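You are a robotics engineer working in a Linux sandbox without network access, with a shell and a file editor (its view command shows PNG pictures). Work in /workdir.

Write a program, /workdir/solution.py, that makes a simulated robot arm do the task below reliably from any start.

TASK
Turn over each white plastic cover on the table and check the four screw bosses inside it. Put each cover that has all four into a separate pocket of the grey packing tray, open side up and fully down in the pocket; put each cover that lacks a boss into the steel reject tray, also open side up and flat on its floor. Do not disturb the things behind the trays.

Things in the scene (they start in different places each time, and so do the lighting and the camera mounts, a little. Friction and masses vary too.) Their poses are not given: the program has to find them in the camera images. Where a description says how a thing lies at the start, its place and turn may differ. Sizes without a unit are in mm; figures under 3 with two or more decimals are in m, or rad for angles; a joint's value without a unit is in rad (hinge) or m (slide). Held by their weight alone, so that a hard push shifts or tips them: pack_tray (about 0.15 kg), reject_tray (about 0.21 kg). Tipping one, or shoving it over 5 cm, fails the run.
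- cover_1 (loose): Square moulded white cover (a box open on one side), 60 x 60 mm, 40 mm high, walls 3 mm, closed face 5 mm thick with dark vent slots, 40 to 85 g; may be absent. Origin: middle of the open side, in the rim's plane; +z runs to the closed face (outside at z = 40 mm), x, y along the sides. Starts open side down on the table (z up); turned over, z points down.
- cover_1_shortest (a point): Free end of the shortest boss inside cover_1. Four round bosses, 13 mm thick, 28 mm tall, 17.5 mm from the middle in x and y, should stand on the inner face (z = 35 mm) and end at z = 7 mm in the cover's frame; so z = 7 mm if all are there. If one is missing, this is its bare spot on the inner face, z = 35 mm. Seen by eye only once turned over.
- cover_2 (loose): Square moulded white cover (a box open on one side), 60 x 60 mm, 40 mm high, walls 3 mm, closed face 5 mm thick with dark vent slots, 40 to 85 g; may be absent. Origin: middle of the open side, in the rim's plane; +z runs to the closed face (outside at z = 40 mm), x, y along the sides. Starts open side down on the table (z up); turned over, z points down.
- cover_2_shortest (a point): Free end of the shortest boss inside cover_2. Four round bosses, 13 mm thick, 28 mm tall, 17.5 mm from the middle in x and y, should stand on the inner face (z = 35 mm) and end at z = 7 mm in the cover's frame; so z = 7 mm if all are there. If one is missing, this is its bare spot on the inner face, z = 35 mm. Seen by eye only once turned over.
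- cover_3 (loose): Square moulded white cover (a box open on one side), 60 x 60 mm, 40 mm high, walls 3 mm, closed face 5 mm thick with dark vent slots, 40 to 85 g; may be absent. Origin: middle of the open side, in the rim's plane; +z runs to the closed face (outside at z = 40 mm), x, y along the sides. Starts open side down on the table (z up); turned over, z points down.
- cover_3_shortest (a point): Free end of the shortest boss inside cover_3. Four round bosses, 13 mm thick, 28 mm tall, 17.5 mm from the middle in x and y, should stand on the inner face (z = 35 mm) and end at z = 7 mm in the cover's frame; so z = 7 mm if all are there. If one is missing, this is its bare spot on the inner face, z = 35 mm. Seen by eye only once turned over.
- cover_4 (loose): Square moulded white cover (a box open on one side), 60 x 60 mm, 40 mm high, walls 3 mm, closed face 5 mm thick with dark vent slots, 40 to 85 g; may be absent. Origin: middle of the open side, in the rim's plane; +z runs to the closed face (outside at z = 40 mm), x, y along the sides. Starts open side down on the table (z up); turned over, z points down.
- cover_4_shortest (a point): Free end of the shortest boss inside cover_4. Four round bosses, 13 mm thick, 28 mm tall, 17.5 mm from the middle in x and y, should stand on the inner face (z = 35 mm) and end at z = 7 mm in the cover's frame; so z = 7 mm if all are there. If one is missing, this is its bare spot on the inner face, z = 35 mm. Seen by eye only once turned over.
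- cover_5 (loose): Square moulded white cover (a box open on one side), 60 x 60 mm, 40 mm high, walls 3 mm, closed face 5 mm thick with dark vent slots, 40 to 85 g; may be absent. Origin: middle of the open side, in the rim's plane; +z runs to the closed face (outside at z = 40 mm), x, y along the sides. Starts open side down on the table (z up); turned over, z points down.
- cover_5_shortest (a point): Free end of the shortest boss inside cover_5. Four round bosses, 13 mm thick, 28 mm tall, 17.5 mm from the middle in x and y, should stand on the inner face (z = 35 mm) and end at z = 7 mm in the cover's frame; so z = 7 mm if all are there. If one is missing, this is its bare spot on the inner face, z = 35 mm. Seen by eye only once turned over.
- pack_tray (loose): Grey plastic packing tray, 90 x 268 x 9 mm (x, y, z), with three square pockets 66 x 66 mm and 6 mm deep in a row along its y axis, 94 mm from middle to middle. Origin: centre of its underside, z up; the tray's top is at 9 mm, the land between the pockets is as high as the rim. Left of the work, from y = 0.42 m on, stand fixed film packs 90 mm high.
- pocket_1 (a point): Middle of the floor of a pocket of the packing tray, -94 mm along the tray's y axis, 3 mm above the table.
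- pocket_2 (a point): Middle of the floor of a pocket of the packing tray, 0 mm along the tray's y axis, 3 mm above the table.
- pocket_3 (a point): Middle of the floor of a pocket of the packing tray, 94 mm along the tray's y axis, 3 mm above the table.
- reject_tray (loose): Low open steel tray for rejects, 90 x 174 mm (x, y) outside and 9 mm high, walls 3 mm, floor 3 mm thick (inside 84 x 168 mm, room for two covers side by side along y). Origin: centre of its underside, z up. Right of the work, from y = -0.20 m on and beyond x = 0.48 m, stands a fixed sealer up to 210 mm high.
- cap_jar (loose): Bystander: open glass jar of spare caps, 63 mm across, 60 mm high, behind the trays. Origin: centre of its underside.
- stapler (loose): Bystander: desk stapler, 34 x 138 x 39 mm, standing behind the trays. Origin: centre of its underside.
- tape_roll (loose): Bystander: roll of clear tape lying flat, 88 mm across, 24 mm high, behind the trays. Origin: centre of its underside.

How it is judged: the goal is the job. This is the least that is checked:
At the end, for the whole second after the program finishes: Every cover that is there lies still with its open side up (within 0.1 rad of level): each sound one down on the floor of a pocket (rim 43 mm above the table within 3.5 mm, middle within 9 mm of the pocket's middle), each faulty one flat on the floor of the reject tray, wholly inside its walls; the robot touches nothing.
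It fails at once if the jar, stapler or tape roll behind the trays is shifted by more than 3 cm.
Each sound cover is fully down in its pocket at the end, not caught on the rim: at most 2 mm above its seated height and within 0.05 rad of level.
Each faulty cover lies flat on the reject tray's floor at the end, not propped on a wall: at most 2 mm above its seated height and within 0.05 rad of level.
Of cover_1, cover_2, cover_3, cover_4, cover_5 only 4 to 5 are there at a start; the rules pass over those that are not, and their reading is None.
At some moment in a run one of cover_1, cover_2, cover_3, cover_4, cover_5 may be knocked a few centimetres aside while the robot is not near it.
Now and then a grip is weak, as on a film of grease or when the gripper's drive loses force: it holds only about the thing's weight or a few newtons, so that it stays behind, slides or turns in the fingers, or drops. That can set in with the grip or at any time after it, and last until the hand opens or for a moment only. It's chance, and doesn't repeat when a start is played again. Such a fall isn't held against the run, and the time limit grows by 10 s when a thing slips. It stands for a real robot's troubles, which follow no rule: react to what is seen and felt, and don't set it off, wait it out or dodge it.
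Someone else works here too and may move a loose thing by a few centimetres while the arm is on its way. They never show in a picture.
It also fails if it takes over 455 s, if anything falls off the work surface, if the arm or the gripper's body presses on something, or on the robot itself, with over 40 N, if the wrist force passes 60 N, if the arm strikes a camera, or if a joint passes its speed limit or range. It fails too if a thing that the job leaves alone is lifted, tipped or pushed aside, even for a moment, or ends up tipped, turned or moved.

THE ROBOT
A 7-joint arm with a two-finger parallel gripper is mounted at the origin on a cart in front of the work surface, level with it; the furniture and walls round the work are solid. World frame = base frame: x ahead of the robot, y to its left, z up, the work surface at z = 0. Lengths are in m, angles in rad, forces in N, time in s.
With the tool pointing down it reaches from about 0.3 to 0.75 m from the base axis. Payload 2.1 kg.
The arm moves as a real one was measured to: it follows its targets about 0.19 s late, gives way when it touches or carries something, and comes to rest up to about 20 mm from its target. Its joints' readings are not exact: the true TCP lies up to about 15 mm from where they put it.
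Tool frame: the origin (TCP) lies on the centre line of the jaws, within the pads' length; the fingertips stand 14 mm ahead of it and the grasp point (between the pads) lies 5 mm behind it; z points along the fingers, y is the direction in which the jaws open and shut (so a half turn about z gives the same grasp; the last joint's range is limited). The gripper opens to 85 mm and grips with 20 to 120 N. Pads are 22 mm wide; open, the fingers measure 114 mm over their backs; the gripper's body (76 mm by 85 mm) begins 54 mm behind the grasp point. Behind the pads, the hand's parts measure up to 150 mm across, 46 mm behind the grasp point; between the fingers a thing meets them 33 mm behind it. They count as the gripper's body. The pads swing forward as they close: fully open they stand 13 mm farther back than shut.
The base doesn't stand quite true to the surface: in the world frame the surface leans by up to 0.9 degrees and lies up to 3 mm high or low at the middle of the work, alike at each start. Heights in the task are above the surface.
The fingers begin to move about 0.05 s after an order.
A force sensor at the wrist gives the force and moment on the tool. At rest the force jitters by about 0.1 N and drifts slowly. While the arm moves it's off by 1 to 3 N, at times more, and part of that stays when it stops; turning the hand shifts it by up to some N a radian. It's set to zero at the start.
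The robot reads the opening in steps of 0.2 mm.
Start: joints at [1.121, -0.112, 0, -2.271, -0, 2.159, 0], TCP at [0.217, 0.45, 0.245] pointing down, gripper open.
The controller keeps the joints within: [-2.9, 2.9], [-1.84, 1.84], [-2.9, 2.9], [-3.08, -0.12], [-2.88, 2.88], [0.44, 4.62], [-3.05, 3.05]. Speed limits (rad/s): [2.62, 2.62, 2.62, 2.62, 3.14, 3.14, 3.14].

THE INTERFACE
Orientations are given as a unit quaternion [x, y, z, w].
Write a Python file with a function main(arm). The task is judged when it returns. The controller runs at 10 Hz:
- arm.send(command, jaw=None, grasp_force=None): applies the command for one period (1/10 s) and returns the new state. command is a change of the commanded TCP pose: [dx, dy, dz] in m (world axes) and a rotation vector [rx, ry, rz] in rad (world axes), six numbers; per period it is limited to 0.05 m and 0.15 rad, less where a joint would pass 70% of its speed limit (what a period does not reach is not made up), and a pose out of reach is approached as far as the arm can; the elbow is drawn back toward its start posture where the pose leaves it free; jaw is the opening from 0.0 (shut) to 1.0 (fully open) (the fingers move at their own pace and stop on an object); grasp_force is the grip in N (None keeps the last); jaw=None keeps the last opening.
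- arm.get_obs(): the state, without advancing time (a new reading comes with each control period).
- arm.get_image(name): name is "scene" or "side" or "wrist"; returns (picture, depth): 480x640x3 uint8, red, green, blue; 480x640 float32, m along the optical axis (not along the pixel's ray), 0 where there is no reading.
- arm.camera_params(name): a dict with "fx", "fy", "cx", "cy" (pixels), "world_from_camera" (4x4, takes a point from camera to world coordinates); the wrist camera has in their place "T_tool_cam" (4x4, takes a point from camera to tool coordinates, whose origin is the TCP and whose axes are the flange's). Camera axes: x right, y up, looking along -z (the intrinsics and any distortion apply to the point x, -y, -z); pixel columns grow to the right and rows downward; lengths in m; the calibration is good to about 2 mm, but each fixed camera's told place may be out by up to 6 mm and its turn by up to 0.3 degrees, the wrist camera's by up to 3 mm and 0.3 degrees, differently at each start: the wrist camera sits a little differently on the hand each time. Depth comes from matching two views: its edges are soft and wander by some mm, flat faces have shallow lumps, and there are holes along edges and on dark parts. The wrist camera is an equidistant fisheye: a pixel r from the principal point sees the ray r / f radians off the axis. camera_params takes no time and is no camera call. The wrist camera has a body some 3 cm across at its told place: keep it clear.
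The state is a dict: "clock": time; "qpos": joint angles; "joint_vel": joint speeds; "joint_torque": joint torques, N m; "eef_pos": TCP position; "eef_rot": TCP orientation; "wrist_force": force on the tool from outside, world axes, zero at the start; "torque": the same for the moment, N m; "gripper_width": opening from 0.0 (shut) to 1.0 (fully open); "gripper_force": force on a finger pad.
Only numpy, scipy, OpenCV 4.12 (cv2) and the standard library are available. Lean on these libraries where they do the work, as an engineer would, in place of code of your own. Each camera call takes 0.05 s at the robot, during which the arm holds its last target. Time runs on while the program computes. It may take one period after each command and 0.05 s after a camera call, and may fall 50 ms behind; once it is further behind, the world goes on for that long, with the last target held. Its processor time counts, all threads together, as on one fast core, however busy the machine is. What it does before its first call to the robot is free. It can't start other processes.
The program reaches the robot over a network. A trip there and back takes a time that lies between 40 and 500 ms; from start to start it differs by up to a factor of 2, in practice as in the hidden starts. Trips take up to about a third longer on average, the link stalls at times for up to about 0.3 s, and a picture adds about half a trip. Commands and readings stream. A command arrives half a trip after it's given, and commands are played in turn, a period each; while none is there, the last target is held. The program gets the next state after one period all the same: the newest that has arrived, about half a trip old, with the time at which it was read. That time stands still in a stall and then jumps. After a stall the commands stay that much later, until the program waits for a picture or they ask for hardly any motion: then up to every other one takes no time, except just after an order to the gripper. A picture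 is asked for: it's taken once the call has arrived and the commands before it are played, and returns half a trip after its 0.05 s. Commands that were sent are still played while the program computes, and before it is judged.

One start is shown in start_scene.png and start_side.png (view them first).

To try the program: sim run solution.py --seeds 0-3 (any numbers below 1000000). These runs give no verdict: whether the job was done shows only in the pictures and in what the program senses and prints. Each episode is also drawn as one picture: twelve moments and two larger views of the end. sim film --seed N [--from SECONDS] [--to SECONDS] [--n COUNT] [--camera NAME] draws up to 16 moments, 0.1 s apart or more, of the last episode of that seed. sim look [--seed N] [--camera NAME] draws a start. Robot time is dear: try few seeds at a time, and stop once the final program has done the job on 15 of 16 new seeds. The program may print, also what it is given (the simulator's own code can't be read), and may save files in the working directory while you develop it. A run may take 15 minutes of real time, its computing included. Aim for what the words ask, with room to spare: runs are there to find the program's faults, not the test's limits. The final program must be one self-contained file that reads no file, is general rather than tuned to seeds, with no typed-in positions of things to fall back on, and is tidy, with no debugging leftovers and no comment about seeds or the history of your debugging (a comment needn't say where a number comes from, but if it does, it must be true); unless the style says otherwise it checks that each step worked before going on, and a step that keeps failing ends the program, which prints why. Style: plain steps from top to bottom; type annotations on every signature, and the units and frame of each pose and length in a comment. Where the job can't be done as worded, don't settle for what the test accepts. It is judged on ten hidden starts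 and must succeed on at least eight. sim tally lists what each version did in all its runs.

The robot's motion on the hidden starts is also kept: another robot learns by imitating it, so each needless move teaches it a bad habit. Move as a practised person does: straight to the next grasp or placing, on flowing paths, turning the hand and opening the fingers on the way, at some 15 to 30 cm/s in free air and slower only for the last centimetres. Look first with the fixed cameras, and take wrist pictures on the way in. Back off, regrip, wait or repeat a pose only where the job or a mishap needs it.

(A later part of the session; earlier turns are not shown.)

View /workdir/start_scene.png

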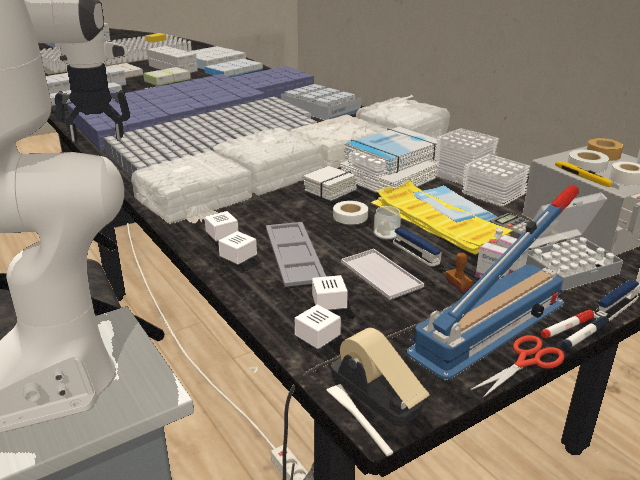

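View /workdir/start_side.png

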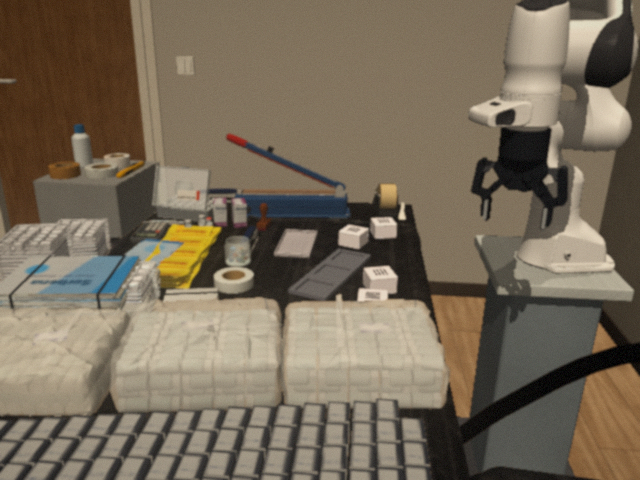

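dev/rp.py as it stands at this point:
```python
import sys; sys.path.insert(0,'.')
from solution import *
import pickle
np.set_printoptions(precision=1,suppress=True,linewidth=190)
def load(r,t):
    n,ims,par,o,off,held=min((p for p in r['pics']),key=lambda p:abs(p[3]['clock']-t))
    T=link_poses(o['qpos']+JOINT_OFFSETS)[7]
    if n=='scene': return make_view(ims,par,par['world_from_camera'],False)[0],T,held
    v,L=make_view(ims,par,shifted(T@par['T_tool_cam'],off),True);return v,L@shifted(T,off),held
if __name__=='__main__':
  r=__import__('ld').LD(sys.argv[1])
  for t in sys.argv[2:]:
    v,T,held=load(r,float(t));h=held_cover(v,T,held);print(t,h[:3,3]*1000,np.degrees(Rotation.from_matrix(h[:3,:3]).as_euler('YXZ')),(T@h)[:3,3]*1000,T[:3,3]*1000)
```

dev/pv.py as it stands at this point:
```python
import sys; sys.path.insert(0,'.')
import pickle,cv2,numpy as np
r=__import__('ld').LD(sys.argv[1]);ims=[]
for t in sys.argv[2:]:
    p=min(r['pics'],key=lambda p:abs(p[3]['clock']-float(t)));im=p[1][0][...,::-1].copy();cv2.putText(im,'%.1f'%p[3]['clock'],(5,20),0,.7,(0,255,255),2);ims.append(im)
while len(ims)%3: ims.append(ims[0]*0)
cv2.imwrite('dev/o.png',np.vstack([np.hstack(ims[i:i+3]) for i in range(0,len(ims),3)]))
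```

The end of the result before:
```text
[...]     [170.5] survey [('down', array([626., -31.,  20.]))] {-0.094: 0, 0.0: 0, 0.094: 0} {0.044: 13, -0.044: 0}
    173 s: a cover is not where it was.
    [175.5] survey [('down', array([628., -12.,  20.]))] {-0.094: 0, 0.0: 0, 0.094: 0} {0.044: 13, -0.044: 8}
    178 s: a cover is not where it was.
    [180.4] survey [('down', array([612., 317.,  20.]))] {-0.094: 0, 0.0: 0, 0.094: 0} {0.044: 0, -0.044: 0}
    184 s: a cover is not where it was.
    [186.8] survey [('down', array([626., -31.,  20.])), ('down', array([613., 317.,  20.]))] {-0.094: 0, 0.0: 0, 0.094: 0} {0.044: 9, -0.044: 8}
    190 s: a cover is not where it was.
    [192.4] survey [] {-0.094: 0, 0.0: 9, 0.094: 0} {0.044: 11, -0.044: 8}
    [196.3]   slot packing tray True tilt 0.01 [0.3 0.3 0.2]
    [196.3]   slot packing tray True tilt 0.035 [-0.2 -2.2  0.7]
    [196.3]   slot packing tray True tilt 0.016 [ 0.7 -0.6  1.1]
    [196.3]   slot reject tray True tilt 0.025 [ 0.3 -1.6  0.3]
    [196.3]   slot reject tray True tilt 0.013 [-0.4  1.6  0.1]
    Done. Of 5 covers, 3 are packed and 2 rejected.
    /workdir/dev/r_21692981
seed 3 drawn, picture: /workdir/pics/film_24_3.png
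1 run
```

```bash
cd /workdir && cat > dev/t5.py <<'E'
import sys; sys.path.insert(0,'.'); sys.path.insert(0,'dev')
from rp import *; import ld, solution as S
r=ld.LD(sys.argv[1])
class H:
    held=None
    def __init__(s): s.t=0
    def scene_view(s): return load(r,s.t)[0]
    def pose(s): return load(r,s.t)[1]
h=H(); w=first_survey(h)
for p in r['pics']:
    if p[0]!='scene': continue
    t=p[3]['clock']; v=load(r,t)[0]
    pts=v.white_points(0.018); pts=pts[in_work_area(pts)]
    c=np.array(eval(sys.argv[2]))
    near=pts[length(pts[:,:2]-c)<0.045]
    print(round(t,1),len(near),(w.clutter_distance(near)>0.004).sum(),len(one_per_cell(near,0.004)),[(facing(c),(c[:3,3]*1000).round()) for c in covers_among(v,pts)])
E
python3 dev/t5.py dev/r_21689233 '[0.545,0.023]'; python3 dev/pv.py dev/r_21689233 31.6 80.4 100.7 157.6 159.8 106.9
```

View /workdir/dev/o.png

```text
0.4 556 556 391 [('down', array([380., 194.,  17.])), ('down', array([545.,  24.,  16.])), ('down', array([499., 207.,  17.])), ('down', array([413., 337.,  18.]))]
31.6 1602 1602 978 [('down', array([390., 205.,  19.])), ('down', array([499., 206.,  19.])), ('up', array([670., -75.,  22.]))]
52.0 637 637 450 [('side', array([421., 117.,  27.])), ('down', array([545.,  24.,  15.])), ('up', array([677.,   0.,  20.])), ('down', array([494., 199.,  20.]))]
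80.4 480 480 317 [('up', array([674.,  -0.,  20.])), ('down', array([498., 205.,  18.])), ('up', array([637., 150.,  17.]))]
100.7 512 512 355 [('side', array([512., 187.,  28.])), ('up', array([637., 152.,  19.])), ('up', array([672.,   0.,  16.]))]
106.9 496 496 356 [('up', array([675.,  -0.,  20.])), ('side', array([512., 186.,  26.])), ('down', array([546.,  22.,  13.])), ('up', array([636., 154.,  23.]))]
124.1 491 491 345 [('down', array([545.,  22.,  14.])), ('up', array([674.,  -1.,  18.])), ('up', array([620., 243.,  17.])), ('up', array([638., 152.,  20.]))]
154.4 0 0 0 [('up', array([637., 153.,  20.])), ('up', array([675.,  -1.,  20.])), ('down', array([615., 277.,  15.])), ('down', array([621., 244.,  27.]))]
171.2 0 0 0 [('down', array([621., 244.,  13.])), ('up', array([678.,  -1.,  20.])), ('down', array([637., 153.,  14.]))]
```

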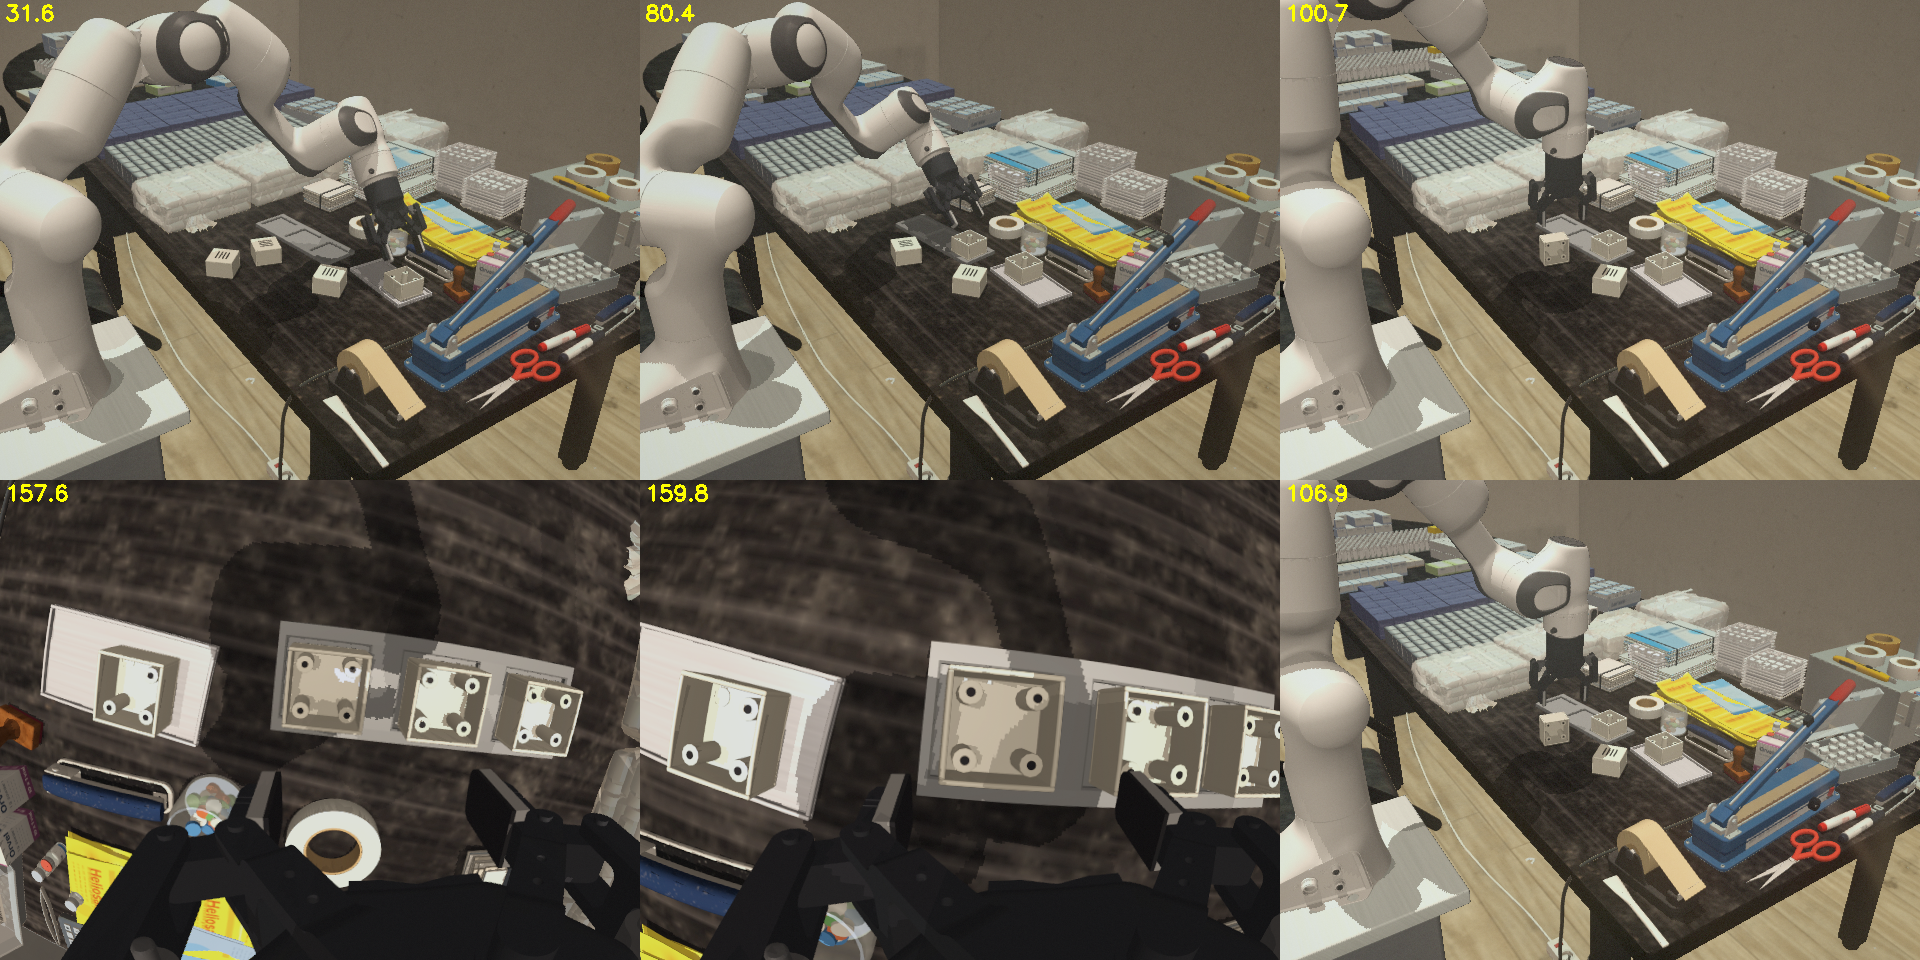

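```bash
cd /workdir && cat > dev/t6.py <<'E'
import sys; sys.path.insert(0,'.'); sys.path.insert(0,'dev')
from rp import *; import ld, solution as S
r=ld.LD(sys.argv[1])
f=S.fit_cover
def g(v,p,gs):
    c,s=f(v,p,gs); print('   ',len(p),facing(c),(c[:3,3]*1000).round(),'score %.2f thru %.2f tilt %.2f'%(s,seen_through(v,c),tilt(c)),'ptsz',np.percentile(p[:,2],[50,90])*1000); return c,s
S.fit_cover=g
for t in sys.argv[2:]:
    v=load(r,float(t))[0]; print(t)
    list(S.covers_among(v,v.white_points(0.018)))
E
python3 dev/t6.py dev/r_21689233 0.4 31.6 80.4 100.7 106.9 154.4 171.2; cat dev/cs.py
```

```text
0.4
    375 down [380. 194.  17.] score 0.92 thru 0.00 tilt 0.14 ptsz [34.1 39.5]
    379 down [545.  24.  16.] score 0.93 thru 0.00 tilt 0.13 ptsz [32.6 38. ]
    367 down [499. 207.  17.] score 0.91 thru 0.00 tilt 0.06 ptsz [34.4 39.1]
    338 down [413. 337.  18.] score 0.90 thru 0.00 tilt 0.09 ptsz [34.7 39.9]
    139 side [758.  81.  23.] score 0.84 thru 0.06 tilt 0.08 ptsz [39.8 52.2]
    114 up [430. 387.  18.] score 0.73 thru 0.02 tilt 0.11 ptsz [24.4 28.5]
31.6
    405 down [390. 205.  19.] score 0.92 thru 0.00 tilt 0.09 ptsz [35.9 40.8]
    356 down [499. 206.  19.] score 0.93 thru 0.00 tilt 0.06 ptsz [35.6 40.4]
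    374 down [547.  23.  14.] score 0.93 thru 0.00 tilt 0.18 ptsz [31.4 37.2]
    485 up [670. -75.  22.] score 0.78 thru 0.00 tilt 0.14 ptsz [31.3 39.6]
80.4
    455 up [674.  -0.  20.] score 0.83 thru 0.00 tilt 0.06 ptsz [30.7 36.9]
    363 down [498. 205.  18.] score 0.91 thru 0.00 tilt 0.04 ptsz [34.8 39.5]
    412 up [637. 150.  17.] score 0.77 thru 0.00 tilt 0.11 ptsz [29.5 36.4]
    316 down [544.  22.  12.] score 0.94 thru 0.00 tilt 0.14 ptsz [31.  35.5]
    137 side [729.  62.  37.] score 0.45 thru 0.33 tilt 0.10 ptsz [31.5 50.7]
100.7
    340 down [546.  22.  12.] score 0.94 thru 0.00 tilt 0.10 ptsz [30.5 34.3]
    322 side [512. 187.  28.] score 0.81 thru 0.02 tilt 0.01 ptsz [44.6 57.8]
    403 up [637. 152.  19.] score 0.83 thru 0.00 tilt 0.04 ptsz [31.  36.2]
    383 up [672.   0.  16.] score 0.83 thru 0.00 tilt 0.14 ptsz [29.9 34.9]
    154 side [726.  64.  37.] score 0.43 thru 0.38 tilt 0.08 ptsz [33.4 50.8]
106.9
    462 up [675.  -0.  20.] score 0.81 thru 0.00 tilt 0.00 ptsz [30.9 36.5]
    351 side [512. 186.  26.] score 0.83 thru 0.02 tilt 0.13 ptsz [42.  57.6]
    349 down [546.  22.  13.] score 0.93 thru 0.00 tilt 0.08 ptsz [31.3 35.4]
    405 up [636. 154.  23.] score 0.85 thru 0.00 tilt 0.02 ptsz [31.5 38.1]
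    142 side [721.  75.  26.] score 0.46 thru 0.36 tilt 0.20 ptsz [38. 53.]
154.4
    380 up [637. 153.  20.] score 0.82 thru 0.01 tilt 0.11 ptsz [29.4 36.3]
    450 up [675.  -1.  20.] score 0.82 thru 0.00 tilt 0.00 ptsz [30.4 37.4]
    336 down [615. 277.  15.] score 0.81 thru 0.00 tilt 0.10 ptsz [32.4 38.7]
    179 down [621. 244.  27.] score 0.80 thru 0.05 tilt 0.50 ptsz [31.6 37.2]
    165 side [720.  74.  26.] score 0.40 thru 0.35 tilt 0.28 ptsz [32.8 51. ]
    36 side [598. 358.  69.] score -0.06 thru 0.83 tilt 0.05 ptsz [ 89.2 101.9]
171.2
    394 down [621. 244.  13.] score 0.81 thru 0.00 tilt 0.05 ptsz [30.9 35.7]
    431 up [678.  -1.  20.] score 0.82 thru 0.00 tilt 0.01 ptsz [30.2 35.9]
    407 down [637. 153.  14.] score 0.81 thru 0.00 tilt 0.08 ptsz [31.3 37. ]
    305 down [606. 334.  11.] score 0.82 thru 0.00 tilt 0.12 ptsz [28.8 34.6]
    140 side [723.  76.  30.] score 0.40 thru 0.39 tilt 0.00 ptsz [33.6 51.2]
exec(open('dev/rp.py').read().split("if __name__")[0])
r=__import__('ld').LD(sys.argv[1]);rows=[]
for t in sys.argv[2:]:
    v,T,held=load(r,float(t))
    if held is not None: C=T@held_cover(v,T,held)
    else:
        w=v.white_points(.012);C=next(covers_among(v,w[length(w-(T[:3,3]+.06*T[:3,2]))<.07]))
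    w=v.white_points(.012);P=to_local(C,w);P=P[length(P)<.06];ims=[]
    print(t,agreement(cover_misfit(np.eye(4),P[box_distance(P,COVER_HALF)<.003],to_local(C,v.eye[None])[0]),.0025),seen_through(v,C))
    P*=1000
    for a,b,c in((0,2,1),(1,2,0),(0,1,2)):
        im=np.full((400,500,3),255,'u1');col=cv2.applyColorMap(np.clip(P[:,c]*4+128,0,255).astype('u1')[:,None],cv2.COLORMAP_JET)[:,0]
        u=(250+5*P[:,a]).astype(int).clip(0,498);w_=(200+5*P[:,b]).astype(int).clip(0,398)
        for du in(0,1):
          for dv in(0,1): im[w_+dv,u+du]=col
        h=100 if b==2 else 150;cv2.rectangle(im,(100,200-h),(400,200+h),0);cv2.rectangle(im,(115,100 if b==2 else 65),(385,275 if b==2 else 335),(128,128,128));ims.append(im)
    rows.append(np.hstack(ims))
cv2.imwrite('dev/o.png',np.vstack(rows))
```

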